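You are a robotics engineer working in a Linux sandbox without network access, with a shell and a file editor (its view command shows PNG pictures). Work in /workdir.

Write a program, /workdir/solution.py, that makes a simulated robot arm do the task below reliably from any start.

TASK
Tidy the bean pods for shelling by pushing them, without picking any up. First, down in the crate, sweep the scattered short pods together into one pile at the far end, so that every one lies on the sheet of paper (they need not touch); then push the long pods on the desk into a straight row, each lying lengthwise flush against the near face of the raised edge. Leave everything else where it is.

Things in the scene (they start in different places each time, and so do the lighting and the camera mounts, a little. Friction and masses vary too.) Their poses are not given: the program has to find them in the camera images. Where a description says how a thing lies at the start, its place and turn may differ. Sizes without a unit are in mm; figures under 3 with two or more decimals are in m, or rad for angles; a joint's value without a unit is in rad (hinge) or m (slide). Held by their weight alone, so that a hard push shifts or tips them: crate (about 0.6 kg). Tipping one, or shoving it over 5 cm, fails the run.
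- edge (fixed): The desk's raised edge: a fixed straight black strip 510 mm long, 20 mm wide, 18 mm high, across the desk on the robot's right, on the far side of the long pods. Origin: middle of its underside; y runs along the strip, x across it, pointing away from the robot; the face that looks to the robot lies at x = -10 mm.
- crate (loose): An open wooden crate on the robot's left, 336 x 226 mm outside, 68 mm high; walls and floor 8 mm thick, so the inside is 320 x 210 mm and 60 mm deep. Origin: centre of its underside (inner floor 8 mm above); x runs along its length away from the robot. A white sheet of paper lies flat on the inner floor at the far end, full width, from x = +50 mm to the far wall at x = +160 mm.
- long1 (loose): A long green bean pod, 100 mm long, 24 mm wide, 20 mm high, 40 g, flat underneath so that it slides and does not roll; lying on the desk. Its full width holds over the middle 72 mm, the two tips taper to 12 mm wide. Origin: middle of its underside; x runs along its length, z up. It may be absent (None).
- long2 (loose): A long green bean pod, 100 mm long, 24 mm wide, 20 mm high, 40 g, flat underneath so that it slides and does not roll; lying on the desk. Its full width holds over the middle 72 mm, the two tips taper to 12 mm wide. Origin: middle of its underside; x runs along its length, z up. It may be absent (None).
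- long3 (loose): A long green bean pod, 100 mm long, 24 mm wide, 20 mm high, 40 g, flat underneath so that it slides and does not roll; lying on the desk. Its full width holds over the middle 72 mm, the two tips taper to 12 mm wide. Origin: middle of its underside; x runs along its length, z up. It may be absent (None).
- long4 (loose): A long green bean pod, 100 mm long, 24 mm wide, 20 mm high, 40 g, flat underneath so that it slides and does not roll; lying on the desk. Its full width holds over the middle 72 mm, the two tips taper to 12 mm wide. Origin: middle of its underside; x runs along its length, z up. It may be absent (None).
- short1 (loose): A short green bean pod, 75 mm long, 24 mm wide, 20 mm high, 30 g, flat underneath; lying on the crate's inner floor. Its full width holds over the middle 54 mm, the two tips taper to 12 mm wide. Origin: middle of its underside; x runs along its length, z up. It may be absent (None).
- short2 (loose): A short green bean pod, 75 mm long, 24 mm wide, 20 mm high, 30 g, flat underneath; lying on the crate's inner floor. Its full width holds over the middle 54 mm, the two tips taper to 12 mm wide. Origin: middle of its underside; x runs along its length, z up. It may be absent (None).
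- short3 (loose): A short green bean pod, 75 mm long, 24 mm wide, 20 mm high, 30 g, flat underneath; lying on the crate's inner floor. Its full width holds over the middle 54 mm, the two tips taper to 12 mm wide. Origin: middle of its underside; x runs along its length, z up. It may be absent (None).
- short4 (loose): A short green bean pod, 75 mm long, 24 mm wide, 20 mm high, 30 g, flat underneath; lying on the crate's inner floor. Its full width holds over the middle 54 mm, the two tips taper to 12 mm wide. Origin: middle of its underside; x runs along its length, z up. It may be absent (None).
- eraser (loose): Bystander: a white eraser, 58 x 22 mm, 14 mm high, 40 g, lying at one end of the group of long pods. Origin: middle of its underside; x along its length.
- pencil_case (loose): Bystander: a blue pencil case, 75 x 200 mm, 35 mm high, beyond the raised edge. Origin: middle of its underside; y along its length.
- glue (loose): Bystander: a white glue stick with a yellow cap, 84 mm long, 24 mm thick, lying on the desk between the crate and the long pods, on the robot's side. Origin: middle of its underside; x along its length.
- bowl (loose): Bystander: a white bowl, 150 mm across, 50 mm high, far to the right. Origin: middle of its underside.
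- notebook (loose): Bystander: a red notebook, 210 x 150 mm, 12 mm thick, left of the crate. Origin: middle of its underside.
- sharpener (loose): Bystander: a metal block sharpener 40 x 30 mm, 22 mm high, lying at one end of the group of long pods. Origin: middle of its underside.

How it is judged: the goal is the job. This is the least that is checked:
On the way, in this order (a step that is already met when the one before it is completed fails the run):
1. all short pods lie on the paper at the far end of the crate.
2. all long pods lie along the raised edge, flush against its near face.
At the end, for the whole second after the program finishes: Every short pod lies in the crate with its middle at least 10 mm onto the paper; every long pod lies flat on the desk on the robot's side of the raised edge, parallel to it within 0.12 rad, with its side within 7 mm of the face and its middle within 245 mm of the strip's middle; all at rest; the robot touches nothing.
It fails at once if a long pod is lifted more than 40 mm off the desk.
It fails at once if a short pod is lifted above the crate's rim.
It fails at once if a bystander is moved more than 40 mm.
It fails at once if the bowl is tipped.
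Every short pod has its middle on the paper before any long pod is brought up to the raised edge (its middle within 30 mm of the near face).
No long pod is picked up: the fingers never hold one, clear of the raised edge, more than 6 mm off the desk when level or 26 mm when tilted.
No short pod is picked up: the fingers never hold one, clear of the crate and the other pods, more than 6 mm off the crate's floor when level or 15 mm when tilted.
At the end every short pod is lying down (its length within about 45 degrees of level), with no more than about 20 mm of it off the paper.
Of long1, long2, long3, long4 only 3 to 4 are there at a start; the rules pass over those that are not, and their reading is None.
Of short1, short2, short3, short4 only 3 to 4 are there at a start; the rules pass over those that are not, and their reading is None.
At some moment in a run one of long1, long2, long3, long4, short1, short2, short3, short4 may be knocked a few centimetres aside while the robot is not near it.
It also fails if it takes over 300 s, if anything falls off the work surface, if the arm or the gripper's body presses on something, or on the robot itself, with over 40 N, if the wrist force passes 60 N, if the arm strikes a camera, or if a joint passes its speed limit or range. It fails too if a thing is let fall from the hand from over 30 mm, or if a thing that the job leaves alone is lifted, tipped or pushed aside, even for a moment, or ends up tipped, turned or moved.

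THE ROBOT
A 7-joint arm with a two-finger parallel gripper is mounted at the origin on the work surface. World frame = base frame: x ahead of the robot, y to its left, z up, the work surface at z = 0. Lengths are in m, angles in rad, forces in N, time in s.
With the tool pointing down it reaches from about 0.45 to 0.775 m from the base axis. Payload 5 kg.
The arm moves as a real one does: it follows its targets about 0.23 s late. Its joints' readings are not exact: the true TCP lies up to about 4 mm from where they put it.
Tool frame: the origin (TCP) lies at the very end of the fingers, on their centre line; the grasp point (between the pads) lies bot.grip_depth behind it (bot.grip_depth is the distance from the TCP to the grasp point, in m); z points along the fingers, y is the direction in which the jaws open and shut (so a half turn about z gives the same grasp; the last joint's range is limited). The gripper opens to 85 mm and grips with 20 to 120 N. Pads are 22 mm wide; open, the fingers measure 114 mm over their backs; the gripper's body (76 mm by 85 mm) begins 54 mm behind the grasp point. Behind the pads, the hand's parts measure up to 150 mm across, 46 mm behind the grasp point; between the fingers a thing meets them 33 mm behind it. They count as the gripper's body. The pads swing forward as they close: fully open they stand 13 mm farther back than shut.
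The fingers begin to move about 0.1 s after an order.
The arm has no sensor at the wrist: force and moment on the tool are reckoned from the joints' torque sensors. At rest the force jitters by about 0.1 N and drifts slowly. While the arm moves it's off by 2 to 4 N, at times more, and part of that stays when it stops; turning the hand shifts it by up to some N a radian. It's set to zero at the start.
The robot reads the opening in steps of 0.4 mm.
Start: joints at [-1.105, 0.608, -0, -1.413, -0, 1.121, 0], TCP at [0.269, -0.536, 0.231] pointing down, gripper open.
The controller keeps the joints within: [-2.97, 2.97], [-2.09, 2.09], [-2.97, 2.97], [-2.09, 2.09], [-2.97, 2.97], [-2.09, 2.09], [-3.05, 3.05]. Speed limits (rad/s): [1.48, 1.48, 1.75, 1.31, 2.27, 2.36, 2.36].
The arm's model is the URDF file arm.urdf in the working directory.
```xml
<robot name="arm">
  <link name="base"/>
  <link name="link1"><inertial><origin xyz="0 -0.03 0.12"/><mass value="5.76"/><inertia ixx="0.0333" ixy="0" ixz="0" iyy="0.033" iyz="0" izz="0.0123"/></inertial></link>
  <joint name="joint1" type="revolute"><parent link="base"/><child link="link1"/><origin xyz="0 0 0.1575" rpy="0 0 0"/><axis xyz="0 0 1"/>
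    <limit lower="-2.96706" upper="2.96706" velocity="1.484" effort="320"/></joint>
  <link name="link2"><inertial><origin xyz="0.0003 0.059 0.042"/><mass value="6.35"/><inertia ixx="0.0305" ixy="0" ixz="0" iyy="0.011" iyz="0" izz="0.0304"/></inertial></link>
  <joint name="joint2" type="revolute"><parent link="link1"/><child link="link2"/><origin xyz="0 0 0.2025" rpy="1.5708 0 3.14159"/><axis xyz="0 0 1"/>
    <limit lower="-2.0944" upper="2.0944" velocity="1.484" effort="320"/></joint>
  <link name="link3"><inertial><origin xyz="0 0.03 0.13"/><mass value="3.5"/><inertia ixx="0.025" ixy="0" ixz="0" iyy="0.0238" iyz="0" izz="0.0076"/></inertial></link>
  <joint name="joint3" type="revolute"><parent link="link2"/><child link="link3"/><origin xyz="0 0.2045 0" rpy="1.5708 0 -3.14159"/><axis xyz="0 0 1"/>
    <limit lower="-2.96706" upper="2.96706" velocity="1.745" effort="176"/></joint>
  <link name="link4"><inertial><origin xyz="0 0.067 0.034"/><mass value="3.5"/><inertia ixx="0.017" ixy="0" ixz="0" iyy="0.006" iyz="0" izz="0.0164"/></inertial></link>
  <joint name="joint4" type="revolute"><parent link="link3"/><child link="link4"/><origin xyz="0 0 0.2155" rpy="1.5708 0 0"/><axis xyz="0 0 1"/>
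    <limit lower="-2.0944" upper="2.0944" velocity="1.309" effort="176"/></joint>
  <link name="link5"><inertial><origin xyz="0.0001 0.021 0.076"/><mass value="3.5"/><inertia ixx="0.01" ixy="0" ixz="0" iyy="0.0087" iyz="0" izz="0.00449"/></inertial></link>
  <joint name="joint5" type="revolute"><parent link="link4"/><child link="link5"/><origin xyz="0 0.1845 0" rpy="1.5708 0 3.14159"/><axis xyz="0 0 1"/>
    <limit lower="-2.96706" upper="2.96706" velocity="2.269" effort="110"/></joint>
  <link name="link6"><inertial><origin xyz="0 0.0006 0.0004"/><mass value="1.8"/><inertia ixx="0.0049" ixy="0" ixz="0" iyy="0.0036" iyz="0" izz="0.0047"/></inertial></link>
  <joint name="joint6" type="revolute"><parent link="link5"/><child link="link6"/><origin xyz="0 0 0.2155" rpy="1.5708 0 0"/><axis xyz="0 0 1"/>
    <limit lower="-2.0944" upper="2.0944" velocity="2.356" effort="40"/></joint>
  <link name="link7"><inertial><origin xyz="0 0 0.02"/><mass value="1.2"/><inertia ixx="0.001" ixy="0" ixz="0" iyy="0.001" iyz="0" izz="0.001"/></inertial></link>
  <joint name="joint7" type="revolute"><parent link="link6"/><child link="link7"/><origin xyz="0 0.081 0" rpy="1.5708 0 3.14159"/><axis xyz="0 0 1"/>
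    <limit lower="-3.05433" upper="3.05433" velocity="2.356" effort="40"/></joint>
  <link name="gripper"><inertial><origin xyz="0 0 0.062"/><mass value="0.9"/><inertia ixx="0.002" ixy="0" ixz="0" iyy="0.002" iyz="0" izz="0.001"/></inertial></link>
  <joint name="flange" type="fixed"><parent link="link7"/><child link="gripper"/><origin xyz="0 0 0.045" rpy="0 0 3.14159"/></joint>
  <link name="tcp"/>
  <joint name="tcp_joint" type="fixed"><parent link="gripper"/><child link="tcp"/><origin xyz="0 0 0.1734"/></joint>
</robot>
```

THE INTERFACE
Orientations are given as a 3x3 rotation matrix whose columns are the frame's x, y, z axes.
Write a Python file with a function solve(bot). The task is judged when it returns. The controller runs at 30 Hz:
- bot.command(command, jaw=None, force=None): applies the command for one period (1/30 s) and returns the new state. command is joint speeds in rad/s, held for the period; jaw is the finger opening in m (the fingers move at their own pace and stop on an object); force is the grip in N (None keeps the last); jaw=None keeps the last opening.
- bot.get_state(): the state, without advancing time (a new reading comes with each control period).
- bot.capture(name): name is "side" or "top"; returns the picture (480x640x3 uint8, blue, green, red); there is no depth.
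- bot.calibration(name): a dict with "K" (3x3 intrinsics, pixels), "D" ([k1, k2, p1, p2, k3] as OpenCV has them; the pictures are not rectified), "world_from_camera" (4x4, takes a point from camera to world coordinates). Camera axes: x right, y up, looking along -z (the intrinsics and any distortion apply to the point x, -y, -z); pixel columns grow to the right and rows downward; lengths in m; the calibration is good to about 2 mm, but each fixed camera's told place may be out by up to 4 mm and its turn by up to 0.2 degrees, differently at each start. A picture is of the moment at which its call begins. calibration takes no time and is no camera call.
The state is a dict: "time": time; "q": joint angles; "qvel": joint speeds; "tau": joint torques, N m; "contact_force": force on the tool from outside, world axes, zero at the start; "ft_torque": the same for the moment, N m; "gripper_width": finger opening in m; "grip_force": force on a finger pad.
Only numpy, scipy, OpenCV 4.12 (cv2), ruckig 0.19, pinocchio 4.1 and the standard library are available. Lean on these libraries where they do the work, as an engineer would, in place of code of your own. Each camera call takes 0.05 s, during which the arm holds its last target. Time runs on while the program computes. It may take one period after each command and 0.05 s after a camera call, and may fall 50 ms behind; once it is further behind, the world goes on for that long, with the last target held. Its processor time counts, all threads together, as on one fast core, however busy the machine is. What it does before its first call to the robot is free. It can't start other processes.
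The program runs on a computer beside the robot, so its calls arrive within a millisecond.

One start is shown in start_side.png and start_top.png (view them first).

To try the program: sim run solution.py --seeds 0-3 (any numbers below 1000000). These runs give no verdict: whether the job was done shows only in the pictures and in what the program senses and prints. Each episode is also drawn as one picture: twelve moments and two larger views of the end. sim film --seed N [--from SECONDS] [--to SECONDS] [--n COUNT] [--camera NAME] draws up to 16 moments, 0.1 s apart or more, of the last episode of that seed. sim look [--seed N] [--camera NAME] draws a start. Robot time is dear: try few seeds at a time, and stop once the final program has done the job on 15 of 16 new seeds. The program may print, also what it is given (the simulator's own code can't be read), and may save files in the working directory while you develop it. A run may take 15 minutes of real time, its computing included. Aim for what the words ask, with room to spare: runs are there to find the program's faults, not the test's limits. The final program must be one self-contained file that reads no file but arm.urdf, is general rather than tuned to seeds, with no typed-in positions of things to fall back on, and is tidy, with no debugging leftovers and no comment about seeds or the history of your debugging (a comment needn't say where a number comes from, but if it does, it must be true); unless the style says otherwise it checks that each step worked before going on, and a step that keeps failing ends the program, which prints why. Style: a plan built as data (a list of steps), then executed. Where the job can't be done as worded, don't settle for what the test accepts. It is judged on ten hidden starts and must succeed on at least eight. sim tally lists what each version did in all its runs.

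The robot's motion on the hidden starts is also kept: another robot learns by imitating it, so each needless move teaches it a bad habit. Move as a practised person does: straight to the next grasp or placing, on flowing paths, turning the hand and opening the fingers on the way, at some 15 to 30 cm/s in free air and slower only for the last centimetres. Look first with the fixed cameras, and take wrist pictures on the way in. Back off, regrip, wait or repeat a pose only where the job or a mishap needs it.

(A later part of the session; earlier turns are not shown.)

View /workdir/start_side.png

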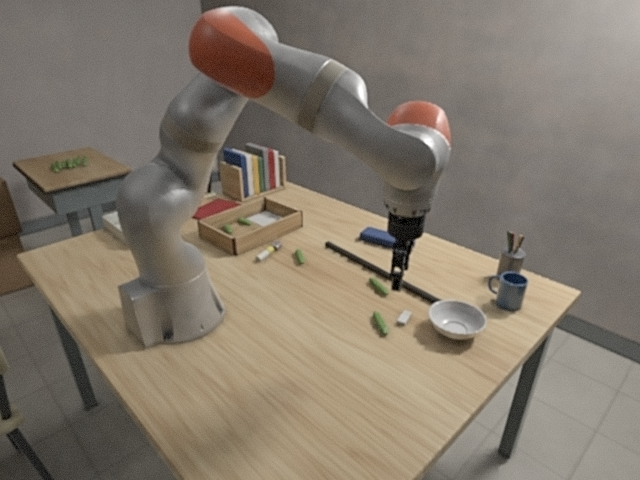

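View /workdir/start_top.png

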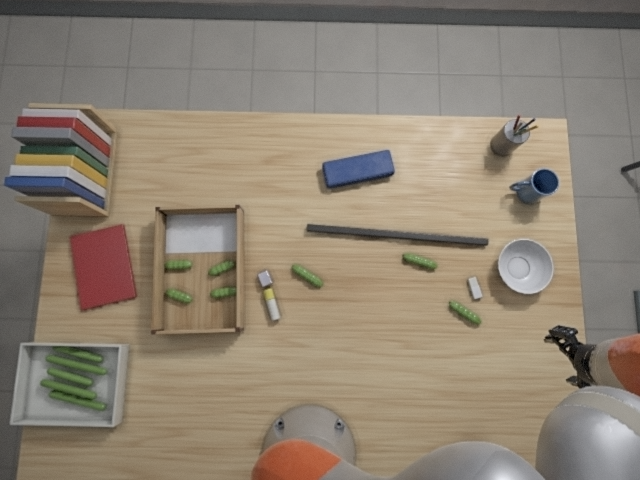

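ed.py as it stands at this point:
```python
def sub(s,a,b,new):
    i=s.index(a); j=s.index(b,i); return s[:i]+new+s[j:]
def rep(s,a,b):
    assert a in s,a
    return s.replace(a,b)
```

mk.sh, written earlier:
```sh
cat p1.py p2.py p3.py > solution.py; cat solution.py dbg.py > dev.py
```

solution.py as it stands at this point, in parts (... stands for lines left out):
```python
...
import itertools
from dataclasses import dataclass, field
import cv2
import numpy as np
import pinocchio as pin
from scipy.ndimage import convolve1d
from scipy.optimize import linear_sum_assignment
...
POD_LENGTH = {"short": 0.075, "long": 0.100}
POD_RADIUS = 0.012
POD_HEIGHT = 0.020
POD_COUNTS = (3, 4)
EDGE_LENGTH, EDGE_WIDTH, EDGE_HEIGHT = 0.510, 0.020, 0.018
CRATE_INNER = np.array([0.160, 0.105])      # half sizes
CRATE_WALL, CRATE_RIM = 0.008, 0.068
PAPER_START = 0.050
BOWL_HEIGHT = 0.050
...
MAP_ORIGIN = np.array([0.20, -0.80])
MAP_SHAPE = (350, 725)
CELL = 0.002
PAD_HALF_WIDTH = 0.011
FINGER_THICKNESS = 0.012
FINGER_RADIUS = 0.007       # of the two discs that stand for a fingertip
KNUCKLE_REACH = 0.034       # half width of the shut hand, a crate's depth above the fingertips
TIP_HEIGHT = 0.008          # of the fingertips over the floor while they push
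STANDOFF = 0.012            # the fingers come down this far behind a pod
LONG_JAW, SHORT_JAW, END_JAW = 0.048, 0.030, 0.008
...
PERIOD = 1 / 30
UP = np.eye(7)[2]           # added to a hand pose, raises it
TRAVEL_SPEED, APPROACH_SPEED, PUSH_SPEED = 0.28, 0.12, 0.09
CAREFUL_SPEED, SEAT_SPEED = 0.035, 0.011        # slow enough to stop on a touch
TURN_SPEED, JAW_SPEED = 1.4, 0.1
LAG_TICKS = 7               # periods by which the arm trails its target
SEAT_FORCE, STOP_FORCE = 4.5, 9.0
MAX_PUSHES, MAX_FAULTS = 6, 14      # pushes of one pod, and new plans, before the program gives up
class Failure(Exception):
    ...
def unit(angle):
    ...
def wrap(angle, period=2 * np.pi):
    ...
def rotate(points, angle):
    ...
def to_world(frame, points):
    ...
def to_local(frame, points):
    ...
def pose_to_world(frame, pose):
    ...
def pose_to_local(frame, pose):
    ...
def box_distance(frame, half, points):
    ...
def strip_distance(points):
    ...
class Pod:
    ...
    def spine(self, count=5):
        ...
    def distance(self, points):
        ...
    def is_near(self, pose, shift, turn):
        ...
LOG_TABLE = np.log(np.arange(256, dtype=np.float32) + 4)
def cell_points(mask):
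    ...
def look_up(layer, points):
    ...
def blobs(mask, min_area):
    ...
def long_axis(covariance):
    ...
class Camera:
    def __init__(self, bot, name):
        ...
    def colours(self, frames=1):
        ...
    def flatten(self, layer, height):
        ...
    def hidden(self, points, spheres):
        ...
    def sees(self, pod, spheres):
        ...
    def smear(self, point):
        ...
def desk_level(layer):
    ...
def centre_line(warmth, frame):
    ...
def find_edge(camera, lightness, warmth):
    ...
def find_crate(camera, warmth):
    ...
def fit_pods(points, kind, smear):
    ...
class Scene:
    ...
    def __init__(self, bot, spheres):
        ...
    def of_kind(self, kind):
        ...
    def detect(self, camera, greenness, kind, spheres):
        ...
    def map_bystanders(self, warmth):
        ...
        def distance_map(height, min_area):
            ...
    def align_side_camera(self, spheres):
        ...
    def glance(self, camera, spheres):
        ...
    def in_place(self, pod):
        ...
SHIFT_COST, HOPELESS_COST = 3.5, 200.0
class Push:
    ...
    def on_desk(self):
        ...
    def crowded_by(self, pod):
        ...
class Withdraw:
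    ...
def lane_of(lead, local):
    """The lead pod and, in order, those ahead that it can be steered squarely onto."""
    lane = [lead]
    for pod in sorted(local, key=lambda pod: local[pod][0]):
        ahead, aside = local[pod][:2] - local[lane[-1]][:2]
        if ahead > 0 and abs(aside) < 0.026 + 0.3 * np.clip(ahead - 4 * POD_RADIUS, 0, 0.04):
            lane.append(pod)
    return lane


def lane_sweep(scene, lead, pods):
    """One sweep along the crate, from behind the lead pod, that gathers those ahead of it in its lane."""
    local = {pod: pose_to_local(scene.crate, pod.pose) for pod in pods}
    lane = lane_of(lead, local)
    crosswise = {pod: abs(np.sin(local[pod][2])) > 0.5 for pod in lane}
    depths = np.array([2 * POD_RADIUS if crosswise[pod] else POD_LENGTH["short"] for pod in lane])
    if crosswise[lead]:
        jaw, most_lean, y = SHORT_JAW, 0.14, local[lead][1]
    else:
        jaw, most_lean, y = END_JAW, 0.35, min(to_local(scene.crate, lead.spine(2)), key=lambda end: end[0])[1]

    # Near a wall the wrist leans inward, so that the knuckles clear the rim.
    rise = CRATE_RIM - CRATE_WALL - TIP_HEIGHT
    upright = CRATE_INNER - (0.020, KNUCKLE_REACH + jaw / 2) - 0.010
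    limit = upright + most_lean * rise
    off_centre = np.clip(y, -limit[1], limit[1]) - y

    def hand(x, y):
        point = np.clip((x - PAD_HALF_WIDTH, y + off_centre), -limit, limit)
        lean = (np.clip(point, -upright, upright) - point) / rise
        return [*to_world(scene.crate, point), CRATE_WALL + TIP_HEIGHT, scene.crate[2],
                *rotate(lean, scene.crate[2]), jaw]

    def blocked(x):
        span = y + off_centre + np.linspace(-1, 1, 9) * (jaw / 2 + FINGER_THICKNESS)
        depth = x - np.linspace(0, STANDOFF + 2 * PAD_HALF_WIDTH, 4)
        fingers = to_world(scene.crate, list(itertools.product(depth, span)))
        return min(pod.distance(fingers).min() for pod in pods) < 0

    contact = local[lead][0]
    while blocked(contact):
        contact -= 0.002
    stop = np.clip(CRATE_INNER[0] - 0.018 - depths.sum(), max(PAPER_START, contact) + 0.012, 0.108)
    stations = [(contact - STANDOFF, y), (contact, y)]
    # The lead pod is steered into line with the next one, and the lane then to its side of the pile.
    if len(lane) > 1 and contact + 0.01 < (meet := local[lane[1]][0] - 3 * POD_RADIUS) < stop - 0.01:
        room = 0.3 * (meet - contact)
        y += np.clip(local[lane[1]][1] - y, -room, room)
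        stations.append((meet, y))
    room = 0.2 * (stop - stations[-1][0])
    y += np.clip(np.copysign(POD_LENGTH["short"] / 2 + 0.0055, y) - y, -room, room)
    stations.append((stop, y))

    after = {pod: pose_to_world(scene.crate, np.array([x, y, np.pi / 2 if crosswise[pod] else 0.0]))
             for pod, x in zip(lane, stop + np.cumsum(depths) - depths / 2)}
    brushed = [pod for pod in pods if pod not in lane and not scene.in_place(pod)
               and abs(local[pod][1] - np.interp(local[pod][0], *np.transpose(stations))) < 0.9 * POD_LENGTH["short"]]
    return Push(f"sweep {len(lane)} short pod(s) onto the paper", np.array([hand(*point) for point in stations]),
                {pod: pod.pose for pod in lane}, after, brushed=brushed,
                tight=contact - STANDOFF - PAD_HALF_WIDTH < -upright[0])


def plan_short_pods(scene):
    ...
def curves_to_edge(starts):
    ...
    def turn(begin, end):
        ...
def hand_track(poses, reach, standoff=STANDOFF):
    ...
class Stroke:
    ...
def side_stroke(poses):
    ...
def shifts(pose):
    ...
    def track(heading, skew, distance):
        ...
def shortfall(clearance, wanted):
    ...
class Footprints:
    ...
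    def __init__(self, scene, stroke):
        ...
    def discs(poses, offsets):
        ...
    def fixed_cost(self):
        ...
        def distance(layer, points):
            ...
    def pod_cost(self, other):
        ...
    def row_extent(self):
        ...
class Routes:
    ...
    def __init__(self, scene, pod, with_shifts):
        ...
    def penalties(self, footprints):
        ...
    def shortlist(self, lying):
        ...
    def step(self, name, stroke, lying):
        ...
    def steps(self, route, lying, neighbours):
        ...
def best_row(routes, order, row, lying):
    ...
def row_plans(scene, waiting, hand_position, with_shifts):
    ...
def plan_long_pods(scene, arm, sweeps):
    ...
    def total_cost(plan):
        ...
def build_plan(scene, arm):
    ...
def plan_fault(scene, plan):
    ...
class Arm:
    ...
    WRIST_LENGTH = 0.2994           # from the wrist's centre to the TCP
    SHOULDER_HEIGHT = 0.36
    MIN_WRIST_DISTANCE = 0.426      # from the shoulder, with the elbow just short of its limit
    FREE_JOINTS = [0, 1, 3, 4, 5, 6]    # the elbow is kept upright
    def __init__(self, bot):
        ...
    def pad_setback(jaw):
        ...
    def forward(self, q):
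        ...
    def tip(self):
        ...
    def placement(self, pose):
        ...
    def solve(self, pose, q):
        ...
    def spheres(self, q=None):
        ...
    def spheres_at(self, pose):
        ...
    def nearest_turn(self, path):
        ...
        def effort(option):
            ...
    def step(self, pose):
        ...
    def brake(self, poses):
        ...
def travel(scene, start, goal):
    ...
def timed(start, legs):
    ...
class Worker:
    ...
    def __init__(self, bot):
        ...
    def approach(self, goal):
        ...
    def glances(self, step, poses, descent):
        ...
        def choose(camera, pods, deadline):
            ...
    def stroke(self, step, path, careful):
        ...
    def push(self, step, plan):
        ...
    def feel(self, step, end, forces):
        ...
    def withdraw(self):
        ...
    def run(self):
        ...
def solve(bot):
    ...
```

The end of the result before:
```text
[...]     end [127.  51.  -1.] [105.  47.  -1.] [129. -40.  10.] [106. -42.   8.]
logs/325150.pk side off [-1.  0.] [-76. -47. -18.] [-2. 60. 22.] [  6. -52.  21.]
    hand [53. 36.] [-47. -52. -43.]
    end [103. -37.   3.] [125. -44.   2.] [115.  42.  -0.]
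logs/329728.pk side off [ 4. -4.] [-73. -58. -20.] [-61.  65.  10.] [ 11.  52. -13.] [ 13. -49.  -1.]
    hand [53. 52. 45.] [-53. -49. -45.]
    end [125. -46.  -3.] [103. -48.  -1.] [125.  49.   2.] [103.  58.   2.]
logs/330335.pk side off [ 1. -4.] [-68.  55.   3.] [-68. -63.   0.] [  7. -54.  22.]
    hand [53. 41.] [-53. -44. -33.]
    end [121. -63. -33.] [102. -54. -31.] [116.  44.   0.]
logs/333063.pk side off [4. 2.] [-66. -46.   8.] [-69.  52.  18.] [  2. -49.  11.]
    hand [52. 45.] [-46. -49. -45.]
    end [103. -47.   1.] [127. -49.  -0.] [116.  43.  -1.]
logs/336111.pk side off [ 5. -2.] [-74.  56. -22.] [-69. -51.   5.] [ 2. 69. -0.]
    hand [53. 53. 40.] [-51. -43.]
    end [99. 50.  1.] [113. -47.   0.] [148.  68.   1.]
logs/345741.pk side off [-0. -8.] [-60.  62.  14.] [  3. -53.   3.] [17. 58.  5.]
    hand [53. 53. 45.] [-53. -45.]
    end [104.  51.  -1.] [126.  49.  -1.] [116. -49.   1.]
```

```bash
cd /workdir; python - <<'E'
from ed import *
s=open('p2.py').read()
s=sub(s,"    # The lead pod is steered","    y += np.clip(np.copysign",'''    # The lead pod is steered into line with the next one, and the lane then to its side of the pile;
    # the less so, the farther the wall keeps the fingers from the pod's middle.
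    skew = np.interp(abs(off_centre), (0.002, 0.010), (0.25, 0.05))
    if len(lane) > 1 and contact + 0.01 < (meet := local[lane[1]][0] - 3 * POD_RADIUS) < stop - 0.01:
        room = skew * (meet - contact)
        y += np.clip(local[lane[1]][1] - y, -room, room)
        stations.append((meet, y))
    room = 0.7 * skew * (stop - stations[-1][0])
''')
s=rep(s,"0.026 + 0.3 * np.clip","0.026 + 0.25 * np.clip")
s=rep(s,"SHORT_JAW, 0.14,","SHORT_JAW, 0.16,")
open('p2.py','w').write(s)
E
sh mk.sh; cat solution.py; for s in 0-1 2 4 5-6; do sim run dev.py --seeds $s > out$s.txt & done; wait; cat out0-1.txt out2.txt out4.txt out5-6.txt | grep -v "vis [01]*$"
```

```text
"""Tidy the bean pods by pushing them.

The top camera finds the crate, the raised edge, the pods and the bystanders. From these a plan is
built as a list of steps: a sweep for each lane of short pods, a curved push for each long pod, and
a withdrawal. The two fingertips, held apart, push a pod's side, so that it turns with the hand.
On the way to each step the cameras check the pods; if one is not where the plan has it, the rest
of the plan is built anew.

A planar pose is (x, y, angle). A hand pose is (x, y, z, yaw, lean_x, lean_y, jaw): the point between
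the fingertips, the direction of the pushing face, the wrist's lean off the vertical, the opening.
"""
import itertools
from dataclasses import dataclass, field

import cv2
import numpy as np
import pinocchio as pin
from scipy.ndimage import convolve1d
from scipy.optimize import linear_sum_assignment

cv2.setNumThreads(1)

# The things.
POD_LENGTH = {"short": 0.075, "long": 0.100}
POD_RADIUS = 0.012
POD_HEIGHT = 0.020
POD_COUNTS = (3, 4)
EDGE_LENGTH, EDGE_WIDTH, EDGE_HEIGHT = 0.510, 0.020, 0.018
CRATE_INNER = np.array([0.160, 0.105])      # half sizes
CRATE_WALL, CRATE_RIM = 0.008, 0.068
PAPER_START = 0.050
BOWL_HEIGHT = 0.050

# The desk map, onto which pictures are flattened: rows run along x, columns along y.
MAP_ORIGIN = np.array([0.20, -0.80])
MAP_SHAPE = (350, 725)
CELL = 0.002


# The hand.
PAD_HALF_WIDTH = 0.011
FINGER_THICKNESS = 0.012
FINGER_RADIUS = 0.007       # of the two discs that stand for a fingertip
KNUCKLE_REACH = 0.034       # half width of the shut hand, a crate's depth above the fingertips
TIP_HEIGHT = 0.008          # of the fingertips over the floor while they push
STANDOFF = 0.012            # the fingers come down this far behind a pod
LONG_JAW, SHORT_JAW, END_JAW = 0.048, 0.030, 0.008

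# Motion.
PERIOD = 1 / 30
UP = np.eye(7)[2]           # added to a hand pose, raises it
TRAVEL_SPEED, APPROACH_SPEED, PUSH_SPEED = 0.28, 0.12, 0.09
CAREFUL_SPEED, SEAT_SPEED = 0.035, 0.011        # slow enough to stop on a touch
TURN_SPEED, JAW_SPEED = 1.4, 0.1
LAG_TICKS = 7               # periods by which the arm trails its target
SEAT_FORCE, STOP_FORCE = 4.5, 9.0
MAX_PUSHES, MAX_FAULTS = 6, 14      # pushes of one pod, and new plans, before the program gives up


class Failure(Exception):
    """The job cannot go on."""


# ---------------------------------------------------------------- plane geometry

def unit(angle):
    return np.stack([np.cos(angle), np.sin(angle)], -1)


def wrap(angle, period=2 * np.pi):
    return (angle + period / 2) % period - period / 2


def rotate(points, angle):
    c, s = np.cos(angle), np.sin(angle)
    x, y = points[..., 0], points[..., 1]
    return np.stack([c * x - s * y, s * x + c * y], -1)


def to_world(frame, points):
    return rotate(np.asarray(points), frame[2]) + frame[:2]


def to_local(frame, points):
    return rotate(np.asarray(points) - frame[:2], -frame[2])


def pose_to_world(frame, pose):
    return np.concatenate([to_world(frame, pose[..., :2]), pose[..., 2:] + frame[2]], -1)


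def pose_to_local(frame, pose):
    return np.concatenate([to_local(frame, pose[..., :2]), pose[..., 2:] - frame[2]], -1)


def box_distance(frame, half, points):
    """Distance of points from a rectangle; zero inside it."""
    return np.linalg.norm(np.maximum(np.abs(to_local(frame, points)) - half, 0), axis=-1)


def strip_distance(points):
    """Distance from the raised edge of points that are given in its frame."""
    return box_distance(np.float32([EDGE_WIDTH / 2, 0, 0]), np.float32([EDGE_WIDTH, EDGE_LENGTH]) / 2, points)


@dataclass(eq=False)
class Pod:
    kind: str
    pose: np.ndarray            # the angle is that of its length
    seen: bool = True           # False from a push until a camera has shown the result
    lost: bool = False
    pushes: int = 0

    def spine(self, count=5):
        """Centres of the discs of POD_RADIUS that make up its outline."""
        half = POD_LENGTH[self.kind] / 2 - POD_RADIUS
        return self.pose[:2] + np.linspace(-half, half, count)[:, None] * unit(self.pose[2])

    def distance(self, points):
        half = (POD_LENGTH[self.kind] / 2 - POD_RADIUS, 0.0)
        return box_distance(self.pose, half, points) - POD_RADIUS

    def is_near(self, pose, shift, turn):
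        return (np.linalg.norm(self.pose[:2] - pose[:2]) < shift
                and abs(wrap(self.pose[2] - pose[2], np.pi)) < turn)


# ---------------------------------------------------------------- seeing

LOG_TABLE = np.log(np.arange(256, dtype=np.float32) + 4)


def cell_points(mask):
    return np.argwhere(mask) * CELL + MAP_ORIGIN


def look_up(layer, points):
    cells = np.rint((points - MAP_ORIGIN) / CELL).astype(np.int32)
    return layer[np.clip(cells[..., 0], 0, MAP_SHAPE[0] - 1), np.clip(cells[..., 1], 0, MAP_SHAPE[1] - 1)]


def blobs(mask, min_area):
    """The connected parts of a map mask, each as an array of world points."""
    count, labels, stats, _ = cv2.connectedComponentsWithStats(mask.astype(np.uint8))
    parts = []
    for label in range(1, count):
        left, top, width, height, cells = stats[label]
        if cells * CELL ** 2 >= min_area:
            part = labels[top:top + height, left:left + width] == label
            parts.append(cell_points(part) + np.array([top, left]) * CELL)
    return parts


def long_axis(covariance):
    return 0.5 * np.arctan2(2 * covariance[0, 1], covariance[0, 0] - covariance[1, 1])


class Camera:
    def __init__(self, bot, name):
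        self.bot, self.name = bot, name
        self.calibration = bot.calibration(name)
        self.position = self.calibration["world_from_camera"][:3, 3]
        self.offset = np.zeros(2)       # added to what it sees, to agree with the top camera
        self.maps = {}

    def colours(self, frames=1):
        """Takes pictures; returns layers of lightness, warmth (wood is high) and green (pods are high)."""
        logs = sum(cv2.LUT(self.bot.capture(self.name), LOG_TABLE) for _ in range(frames)) / frames
        blue, green, red = cv2.split(cv2.GaussianBlur(logs, (3, 3), 0.7))
        warmth = red - blue
        greenness = green - red + np.minimum(0.37 * warmth, 0.11)
        return (blue + green + red) / 3, warmth, np.minimum(greenness, green - blue)

    def flatten(self, layer, height):
        """Maps a picture layer onto the level plane at the given height."""
        if height not in self.maps:
            plane = np.array([[0, CELL, MAP_ORIGIN[0]], [CELL, 0, MAP_ORIGIN[1]], [0, 0, height], [0, 0, 1]])
            camera_from_world = np.linalg.inv(self.calibration["world_from_camera"])[:3]
            rays = np.diag([1, -1, -1]) @ camera_from_world @ plane
            self.maps[height] = cv2.initUndistortRectifyMap(
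                self.calibration["K"], self.calibration["D"], np.linalg.inv(rays), np.eye(3),
                MAP_SHAPE[::-1], cv2.CV_32FC1)
        return cv2.remap(layer, *self.maps[height], cv2.INTER_LINEAR, borderMode=cv2.BORDER_REPLICATE)

    def hidden(self, points, spheres):
        """Which points on the desk lie behind one of the spheres (x, y, z, radius)."""
        rays = np.column_stack([points, np.full(len(points), POD_HEIGHT / 2)]) - self.position
        rays /= np.linalg.norm(rays, axis=1, keepdims=True)
        centres = spheres[:, :3] - self.position
        misses = (centres ** 2).sum(1) - (rays @ centres.T) ** 2
        return (misses < spheres[:, 3] ** 2).any(1)

    def sees(self, pod, spheres):
        return not self.hidden(pod.spine(), spheres + (0, 0, 0, POD_RADIUS)).any()

    def smear(self, point):
        """Covariance that a pod's height adds to its flattened picture when it is seen at a slant."""
        slant = (point - self.position[:2]) / self.position[2]
        return (0.22 * POD_HEIGHT) ** 2 * np.outer(slant, slant)


def desk_level(layer):
    """The value that the bare desk has in each part of a map layer."""
    small = cv2.resize(layer, None, fx=0.2, fy=0.2, interpolation=cv2.INTER_AREA)
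    low, span = small.min(), np.ptp(small)
    median = cv2.medianBlur(np.uint8((small - low) / span * 255), 15)
    return cv2.resize(median.astype(np.float32) * span / 255 + low, layer.shape[::-1])


def centre_line(warmth, frame):
    """Slope and offset of the strip from a rough frame. It goes by colour alone, which shadows do not shift."""
    across, along = np.arange(-0.024, 0.0241, 0.001), np.linspace(-0.47, 0.47, 120) * EDGE_LENGTH
    samples = look_up(warmth, to_world(frame, np.stack(np.meshgrid(across, along), -1)))
    profiles = samples.reshape(12, -1, len(across)).mean(1)
    half_way = (profiles.min(1) + np.percentile(profiles, 70, axis=1)) / 2
    dips = np.maximum(half_way[:, None] - profiles, 0)
    return np.polyfit(along.reshape(12, -1).mean(1), dips @ across / dips.sum(1), 1, w=dips.max(1))


def find_edge(camera, lightness, warmth):
    """The frame in the middle of the raised edge's near face, x pointing away from the robot."""
    lightness, warmth = (camera.flatten(layer, EDGE_HEIGHT / 2) for layer in (lightness, warmth))
    blackness = desk_level(lightness) - lightness + 0.6 * (1 - warmth / np.median(warmth))
    for threshold in (0.55, 0.45, 0.7, 0.35, 0.9):
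        for points in blobs(blackness > threshold, 0.5 * EDGE_LENGTH * EDGE_WIDTH):
            frame = np.append(points.mean(0), wrap(long_axis(np.cov(points.T)) + np.pi / 2, np.pi))
            low, high = np.percentile(to_local(frame, points), [0.5, 99.5], axis=0)
            if high[0] - low[0] < 2 * EDGE_WIDTH and abs(high[1] - low[1] - EDGE_LENGTH) < 0.025:
                slope, across = centre_line(warmth, frame)
                middle = to_world(frame, (across - EDGE_WIDTH / 2, (low[1] + high[1]) / 2))
                return np.append(middle, frame[2] - slope)
    raise Failure("the raised edge is not to be seen")


def find_crate(camera, warmth):
    """The crate's frame, from its sheet of paper."""
    warmth = camera.flatten(warmth, CRATE_WALL)
    length, width = CRATE_INNER[0] - PAPER_START, 2 * CRATE_INNER[1]
    for points in blobs(warmth < 0.6 * np.median(warmth), 0.6 * length * width):
        centre, sides, degrees = cv2.minAreaRect(points.astype(np.float32))
        angle = wrap(np.radians(degrees) + (np.pi / 2 if sides[0] > sides[1] else 0), np.pi)
        frame = np.append(centre, angle)
        low, high = np.percentile(to_local(frame, points), [1, 99], axis=0)
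        behind = look_up(warmth, to_world(frame, [(-0.075, y) for y in np.linspace(-0.08, 0.08, 17)]))
        if (abs(high[0] - low[0] - length) < 0.015 and -0.04 < high[1] - low[1] - width < 0.01
                and len(points) * CELL ** 2 > 0.9 * np.prod(high - low) and np.median(behind) > np.median(warmth)):
            # The wall nearer to the camera hides a side of the sheet, so the other side is used.
            if to_local(frame, camera.position[:2])[1] < 0:
                middle = high[1] + CELL - width / 2
            else:
                middle = low[1] - CELL + width / 2
            return np.append(to_world(frame, ((low[0] + high[0] - length) / 2 - PAPER_START, middle)), angle)
    raise Failure("the crate's sheet of paper is not to be seen")


def fit_pods(points, kind, smear):
    """The poses of the pods that make up a green blob; none if it does not look like whole pods."""
    length = POD_LENGTH[kind]
    spread = np.array([0.25 * length, 0.55 * POD_RADIUS])
    slant = np.sqrt(np.trace(smear))
    count = round(len(points) * CELL ** 2 / (0.78 * length * (2 * POD_RADIUS + slant)))
    if not 1 <= count <= max(POD_COUNTS):
        return []
    if count == 1:
        covariance = np.cov(points.T) - smear
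        if abs(np.sqrt(np.linalg.eigvalsh(covariance)[1]) / spread[0] - 1) > 0.25:
            return []
        return [np.append(points.mean(0), long_axis(covariance))]
    # Pods that touch: a mixture of pod-shaped Gaussians, fitted from several starts at once.
    points = points[::3]
    rng = np.random.default_rng(0)
    centres = points[rng.integers(len(points), size=(12, count))]
    angles = np.repeat(np.linspace(0, np.pi, 12, endpoint=False)[:, None], count, 1)
    for _ in range(15):
        local = rotate(points - centres[:, :, None], -angles[..., None])
        density = np.exp(-0.5 * ((local / spread) ** 2).sum(-1)) + 1e-12
        share = density / density.sum(1, keepdims=True)
        share /= share.sum(2, keepdims=True)
        centres = share @ points
        dx, dy = np.moveaxis(points - centres[:, :, None], -1, 0)
        angles = 0.5 * np.arctan2((share * 2 * dx * dy).sum(2), (share * (dx ** 2 - dy ** 2)).sum(2))
    best = np.log(density.sum(1)).sum(1).argmax()
    return list(np.column_stack([centres[best], angles[best]]))


class Scene:
    """What is known of the desk, from a first look and from glances during the work."""

    def __init__(self, bot, spheres):
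        self.top, self.side = Camera(bot, "top"), Camera(bot, "side")
        lightness, warmth, greenness = self.top.colours(frames=2)
        self.edge = find_edge(self.top, lightness, warmth)
        self.crate = find_crate(self.top, warmth)
        self.pods = []
        for kind in POD_LENGTH:
            poses, _ = self.detect(self.top, greenness, kind, spheres)
            if len(poses) not in POD_COUNTS:
                raise Failure(f"{len(poses)} {kind} pods are to be seen, which cannot be right")
            self.pods += [Pod(kind, pose) for pose in poses]
        self.map_bystanders(warmth)
        self.align_side_camera(spheres)

    def of_kind(self, kind):
        return [pod for pod in self.pods if pod.kind == kind]

    def detect(self, camera, greenness, kind, spheres):
        """Returns the poses of the pods of a kind that are in full view, and the green mask."""
        floor = CRATE_WALL if kind == "short" else 0.0
        greenness = camera.flatten(greenness, floor + POD_HEIGHT / 2)
        greenness -= np.median(greenness[::8, ::8])
        peaks = cv2.dilate(greenness, np.ones((15, 15), np.uint8))
        green = (peaks > 0.11) & (greenness > 0.5 * peaks)
        poses = []
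        for points in blobs(green, 5e-4):
            centre = points.mean(0)
            in_crate = box_distance(self.crate, CRATE_INNER, centre) == 0
            across, along = to_local(self.edge, centre)
            before_edge = -0.4 < across < 0.02 and abs(along) < EDGE_LENGTH / 2 + 0.15 and not in_crate
            clear = not camera.hidden(points[::5], spheres + (0, 0, 0, 0.004)).any()
            if clear and (in_crate if kind == "short" else before_edge):
                fitted = fit_pods(points + camera.offset, kind, camera.smear(centre))
                if camera is self.top or len(fitted) == 1:
                    poses += fitted
        return poses, green

    def map_bystanders(self, warmth):
        """Makes maps of the distance to any bystander, and to those tall enough to meet the knuckles."""
        everywhere = cell_points(np.ones(MAP_SHAPE, bool)).reshape(*MAP_SHAPE, 2)
        crate = box_distance(self.crate, CRATE_INNER + CRATE_WALL, everywhere)
< truncated lines 330-922 >
...ve of the hand square to the edge
        self.release = np.zeros(7)      # the move that takes the fingers off the pod last pushed
        self.edge_error = None          # how much farther off the edge was felt than seen

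    def approach(self, goal):
        legs = [(self.arm.pose + self.release, APPROACH_SPEED)]
        self.release = np.zeros(7)
        return legs + travel(self.scene, legs[0][0], goal)

    def glances(self, step, poses, descent):
        """When on the way to a step to take which picture (period -> camera); and whether one shows its pods."""
        scene, q, views, chosen = self.scene, self.arm.target, {}, {}
        for tick in range(LAG_TICKS, descent + LAG_TICKS, 3):
            q = self.arm.solve(poses[tick - LAG_TICKS], q)
            views[tick] = self.arm.spheres(q) + (0, 0, 0, 0.005)

        def choose(camera, pods, deadline):
            for tick in reversed(views):
                if tick < deadline and all(camera.sees(pod, views[tick]) for pod in pods):
                    if chosen.setdefault(tick, camera) is camera:
                        return True
            return False

        checked = step.on_desk and choose(scene.side, step.before, descent) or choose(scene.top, step.before, descent)
        shorts = scene.of_kind("short")
        swept = step.on_desk and not all(pod.seen for pod in shorts)
        choose(scene.top, shorts, descent + LAG_TICKS if swept else descent)
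        return chosen, checked

    def stroke(self, step, path, careful):
        """Legs that lower the fingers and push; toward the edge they slow to a speed at which it can be felt."""
        legs = [(path[0], APPROACH_SPEED)]
        if careful:
            legs = [(path[0] + 0.022 * UP, APPROACH_SPEED), (path[0] + 0.005 * UP, CAREFUL_SPEED)] + legs
        if not step.seat:
            return legs + [(pose, PUSH_SPEED) for pose in path[1:]]
        doubt = 0.006 if self.edge_error is None else 0.003
        poses = np.vstack([np.linspace(a, b, 5)[1:] for a, b in itertools.pairwise(path)])
        speeds = np.clip(SEAT_SPEED + 4.5 * ((path[-1] - poses) @ self.normal - doubt), SEAT_SPEED, PUSH_SPEED)
        return legs + list(zip(poses, speeds)) + [(path[-1] + 0.014 * self.normal, SEAT_SPEED)]

    def push(self, step, plan):
        arm, scene = self.arm, self.scene
        path = arm.nearest_turn(step.path)
        if step.on_desk and self.edge_error is not None:
            path = path + self.edge_error * self.normal
        approach = self.approach(path[0])
        poses, ticks = timed(arm.pose, approach + self.stroke(step, path, careful=step.tight))
        descent = ticks[len(approach) - 1]
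        glances, checked = self.glances(step, poses, descent)
        if not checked:
            poses, _ = timed(arm.pose, approach + self.stroke(step, path, careful=True))
        last_glance = max(glances, default=0)

        forces, ending = [], "free"
        for tick, pose in enumerate(poses):
            arm.step(pose)
            forces.append(arm.state["contact_force"])
            if tick in glances:
                scene.glance(glances[tick], arm.spheres())
            if tick == last_glance and step.on_desk:
                for pod in scene.of_kind("short"):      # these must be seen in place before a long pod is pushed
                    pod.lost = pod.lost or not pod.seen
            if (tick in glances or tick == last_glance) and (fault := plan_fault(scene, plan)):
                arm.brake(poses[tick + 1:])
                return fault
            if tick > descent and (ending := self.feel(step, path[-1], forces)) != "free":
                for back in (7, 14, 16):        # the target runs ahead of the hand: draw it back at once
                    arm.step(poses[max(tick - back, 0)])
                break

        backward = -self.normal[:2] if step.seat else path[-2, :2] - path[-1, :2]
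        self.release[:3] = (*(0.005 * backward / np.linalg.norm(backward)), 0.004)
        worked = ending == ("seated" if step.seat else "free")
        for pod, pose in step.after.items():
            pod.pose, pod.seen, pod.lost, pod.pushes = pose, False, not worked, pod.pushes + 1
        for pod in step.brushed:
            pod.lost = True
        if not worked:
            return "the fingers met something" if ending == "blocked" else "the pod was not felt to meet the edge"
        return plan_fault(scene, plan[1:])

    def feel(self, step, end, forces):
        """What a sudden rise in force says: 'free', 'seated' against the edge, or 'blocked'."""
        rise = forces[-1] - np.median(forces[-15:], axis=0)
        depth = (self.arm.tip() - end[:3]) @ self.normal[:3]
        at_edge = step.seat and abs(depth) < (0.012 if self.edge_error is None else 0.007)
        if at_edge and -rise @ self.normal[:3] > SEAT_FORCE:
            self.edge_error = (self.edge_error or 0.0) + depth
            return "seated"
        return "blocked" if np.linalg.norm(rise) > STOP_FORCE else "free"

    def withdraw(self):
        arm, scene = self.arm, self.scene
        margin = 0.05 if any(pod.lost for pod in scene.pods) else 0.012
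        azimuth = np.arctan2(arm.pose[1], arm.pose[0])
        radius = np.clip(np.linalg.norm(arm.pose[:2]), 0.45, 0.52)
        goal = np.array([*(radius * unit(azimuth)), CRATE_RIM + 0.04, arm.pose[3], 0, 0, arm.pose[6]])
        spheres = arm.spheres_at(goal) + (0, 0, 0, margin)
        for swing in sorted(np.arange(-1.3, 1.3, 0.04) - azimuth, key=abs):
            swung = np.hstack([rotate(spheres[:, :2], swing), spheres[:, 2:]])
            if all(scene.top.sees(pod, swung) for pod in scene.pods):
                break
        goal[:2], goal[3] = rotate(goal[:2], swing), goal[3] + swing
        poses, _ = timed(arm.pose, self.approach(goal))
        for pose in [*poses] + [goal] * LAG_TICKS:
            arm.step(pose)
        for pod in scene.pods:
            pod.seen = False
        scene.glance(scene.top, arm.spheres())
        for pod in scene.pods:
            pod.lost = not pod.seen
        return plan_fault(scene, [])

    def run(self):
        """Executes the plan, building the rest of it anew whenever a step reports a fault."""
        plan, faults = build_plan(self.scene, self.arm), 0
        while plan:
            step = plan[0]
            print(f"{self.arm.state['time']:5.1f} s: {step.name}")
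            if isinstance(step, Push) and max(pod.pushes for pod in step.before) >= MAX_PUSHES:
                raise Failure(f"a pod is still out of place after {MAX_PUSHES} pushes")
            fault = self.push(step, plan) if isinstance(step, Push) else self.withdraw()
            if fault is None:
                plan.pop(0)
                continue
            faults += 1
            if faults > MAX_FAULTS:
                raise Failure(f"the plan keeps failing; the last time, {fault}")
            print(f"         {fault}: planning again")
            plan = build_plan(self.scene, self.arm)


def solve(bot):
    try:
        Worker(bot).run()
        print("Done: the short pods are on the paper, and the long pods in a row along the edge.")
    except Failure as reason:
        print(f"Stopped: {reason}.")
seed 0: ran (24.08 s, 0.12 s of it while the program computed)
  peaks (forces smoothed over 0.04 s; joint_speed as a share of its limit): {'wrist_N': 17.19, 'joint_speed': 0.69}
  printed:
      0.0 s: sweep 2 short pod(s) onto the paper
      6.9 s: sweep 1 short pod(s) onto the paper
     10.0 s: push a long pod to the edge
               glance top vis 111001 s*:(1,-0,-1) s*:(-0,-7,-1) s*:(-1,2,-1)
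             edge_error -1.7
     14.2 s: push a long pod to the edge
             edge_error -2.1
     17.8 s: push a long pod to the edge
               glance top vis 111110 l*:(1,1,1) l*:(1,-2,0)
             edge_error -3.1
     21.6 s: withdraw and check
               glance top vis 111111 s*:(-0,-0,2) s*:(-0,0,-0) s*:(0,-0,2) l*:(-0,-0,-0) l*:(-0,-0,0) l*:(1,-3,1)
    Done: the short pods are on the paper, and the long pods in a row along the edge.
    END t=22.8 long (-1.4,45,0.3) (-1.4,182,0.6) (-1.4,-197,0.7) short (107,43,-0) (120,-50,-1) (129,44,-1)
    log 325157
seed 1: ran (26.95 s, 0.08 s of it while the program computed)
  peaks (forces smoothed over 0.04 s; joint_speed as a share of its limit): {'wrist_N': 16.78, 'joint_speed': 0.66}
  printed:
      0.0 s: sweep 2 short pod(s) onto the paper
      6.8 s: sweep 2 short pod(s) onto the paper
     10.7 s: push a long pod to the edge
               glance top vis 1111000 s*:(-6,-2,2) s*:(-8,-17,-41) s*:(-9,-5,-1) s*:(-9,-22,-45)
             edge_error 3.9
     16.1 s: push a long pod to the edge
             edge_error 4.7
     20.6 s: push a long pod to the edge
               glance top vis 1111010 l*:(1,6,-0)
             edge_error 2.9
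     24.4 s: withdraw and check
               glance top vis 1111111 s*:(-0,-0,-0) s*:(0,-1,-1) s*:(-0,-1,1) s*:(-0,0,3) l*:(1,4,0) l*:(-0,-0,0) l*:(1,2,0)
    Done: the short pods are on the paper, and the long pods in a row along the edge.
    END t=25.6 long (-0.8,-80,0.5) (-1.1,203,-0.0) (-1.4,90,0.5) short (100,58,0) (98,-63,-41) (121,52,1) (121,-66,-42)
    log 310125
seed 0 drawn, picture: /workdir/pics/film_46_0.png
seed 1 drawn, picture: /workdir/pics/film_46_1.png
2 run
seed 2: stopped at 39.59 s: the force at the wrist passed 60 N (39.59 s, 1.98 s of it while the program computed)
  peaks (forces smoothed over 0.04 s; joint_speed as a share of its limit): {'wrist_N': 60.19, 'joint_speed': 0.73}
  printed:
      0.0 s: sweep 2 short pod(s) onto the paper
      7.1 s: sweep 2 short pod(s) onto the paper
     11.2 s: push a long pod to the edge
               glance top vis 11110010 s*:(-1,1,-0) s*:(-1,-9,14) s*:(-5,8,8) s*:(-1,-10,1)
             edge_error -4.7
     16.4 s: shift a long pod
               glance top vis 11111010 s:(-0,-3,3)
               glance side vis 10011111 l:(6,4,16)
             a long pod is not where the plan has it: planning again
     18.2 s: push a long pod to the edge
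             edge_error -4.7
             the fingers met something: planning again
     21.1 s: move aside to see the pods
               glance top vis 11111111 s*:(0,0,-3) s*:(0,1,-4) s*:(0,-0,-1) s*:(-0,-3,-1) l*:(0,-1,-0) l*:(2,5,-0) l*:(0,-0,0) l*:(-85,101,18)
             a long pod is out of place: planning again
     23.1 s: push a long pod to the edge
             edge_error -4.7
             the fingers met something: planning again
     25.8 s: move aside to see the pods
               glance top vis 11111111 s*:(-0,0,1) s*:(-0,-0,-1) s*:(-0,-0,-0) s*:(-0,-0,1) l*:(0,-0,-0) l*:(0,0,0) l*:(-0,-0,0) l*:(-85,85,18)
             a long pod is out of place: planning again
     27.7 s: push a long pod to the edge
               glance top vis 11111111 s:(-1,-3,3)
             edge_error -4.7
             the fingers met something: planning again
     30.5 s: move aside to see the pods
               glance top vis 11111111 s*:(1,2,-4) s*:(-0,1,-2) s*:(0,-1,-2) s*:(0,1,-1) l*:(0,-0,-0) l*:(0,0,-0) l*:(-0,-0,0) l*:(-85,85,19)
             a long pod is out of place: planning again
     32.4 s: push a long pod to the edge
             edge_error -4.7
             the fingers met something: planning again
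     35.1 s: move aside to see the pods
               glance top vis 11111111 s*:(1,-1,2) s*:(0,1,1) s*:(0,0,0) s*:(1,-1,-0) l*:(0,0,0) l*:(0,0,-0) l*:(0,0,0) l*:(-85,85,18)
             a long pod is out of place: planning again
     37.0 s: push a long pod to the edge
seed 2 drawn, picture: /workdir/pics/film_47_2.png
1 run
seed 4: ran (26.74 s, 0.11 s of it while the program computed)
  peaks (forces smoothed over 0.04 s; joint_speed as a share of its limit): {'wrist_N': 17.15, 'joint_speed': 0.75}
  printed:
      0.0 s: sweep 1 short pod(s) onto the paper
      6.3 s: sweep 2 short pod(s) onto the paper
     10.2 s: push a long pod to the edge
               glance top vis 111101 s*:(-6,2,-1) s*:(-8,-0,1) s*:(-7,-0,-0)
             edge_error 5.5
     15.5 s: push a long pod to the edge
               glance top vis 111010 l*:(1,1,0)
             edge_error 4.0
     20.2 s: push a long pod to the edge
             edge_error 4.9
     23.7 s: withdraw and check
               glance top vis 111111 s*:(0,-0,-0) s*:(-0,3,2) s*:(0,-0,-0) l*:(1,3,-1) l*:(0,0,0) l*:(1,1,0)
    Done: the short pods are on the paper, and the long pods in a row along the edge.
    END t=25.4 long (-1.1,-103,-0.9) (-1.7,199,-0.4) (-0.9,73,0.1) short (101,-41,-0) (122,-42,1) (113,43,0)
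    log 310771
seed 4 drawn, picture: /workdir/pics/film_45_4.png
1 run
seed 5: ran (28.57 s, 0.07 s of it while the program computed)
  peaks (forces smoothed over 0.04 s; joint_speed as a share of its limit): {'wrist_N': 18.1, 'joint_speed': 0.66}
  printed:
      0.0 s: sweep 2 short pod(s) onto the paper
      6.7 s: sweep 2 short pod(s) onto the paper
     10.8 s: push a long pod to the edge
               glance top vis 1111100 s*:(-4,9,1) s*:(-3,-2,-2) s*:(-7,-5,-1) s*:(-6,15,-0)
             edge_error 2.6
     16.4 s: push a long pod to the edge
             edge_error 2.5
     20.6 s: push a long pod to the edge
               glance top vis 1111010 l*:(2,-2,0)
             edge_error 2.4
     25.8 s: withdraw and check
               glance top vis 1111111 s*:(-0,-0,0) s*:(0,-0,0) s*:(-0,-0,0) s*:(-0,-0,0) l*:(2,1,1) l*:(-0,-0,0) l*:(2,2,-0)
    Done: the short pods are on the paper, and the long pods in a row along the edge.
    END t=27.3 long (-2.2,-79,0.7) (-1.6,186,0.5) (-2.0,72,-0.4) short (102,-34,1) (103,41,-2) (123,-48,-1) (123,57,-0)
    log 319040
seed 6: ran (34.6 s, 0.77 s of it while the program computed)
  peaks (forces smoothed over 0.04 s; joint_speed as a share of its limit): {'wrist_N': 15.73, 'joint_speed': 0.81}
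  printed:
      0.0 s: sweep 2 short pod(s) onto the paper
      7.7 s: sweep 2 short pod(s) onto the paper
     11.7 s: push a long pod to the edge
               glance top vis 11111100 s*:(-6,2,0) s*:(-7,-0,-0) s*:(-8,-1,0) s*:(-8,3,-1)
             edge_error 3.7
     17.3 s: push a long pod to the edge
               glance top vis 11110001 l*:(1,1,0)
             edge_error 1.1
     22.2 s: push a long pod to the edge
             edge_error 2.5
     26.4 s: push a long pod to the edge
               glance top vis 11110111 l*:(1,2,-0) l*:(1,28,-0) l:(0,11,0)
             edge_error 0.1
     31.7 s: withdraw and check
               glance top vis 11111111 s*:(0,-0,0) s*:(0,-0,0) s*:(0,0,-0) s*:(-0,0,1) l*:(0,3,0) l*:(-0,-0,0) l*:(-0,1,0) l*:(-0,1,-1)
    Done: the short pods are on the paper, and the long pods in a row along the edge.
    END t=33.2 long (-0.4,-198,0.4) (-0.7,-89,-0.1) (-1.0,64,0.1) (-1.3,160,-0.8) short (100,-41,-0) (99,41,-0) (122,-44,0) (122,47,-1)
    log 347091
seed 5 drawn, picture: /workdir/pics/film_43_5.png
seed 6 drawn, picture: /workdir/pics/film_43_6.png
2 run
```

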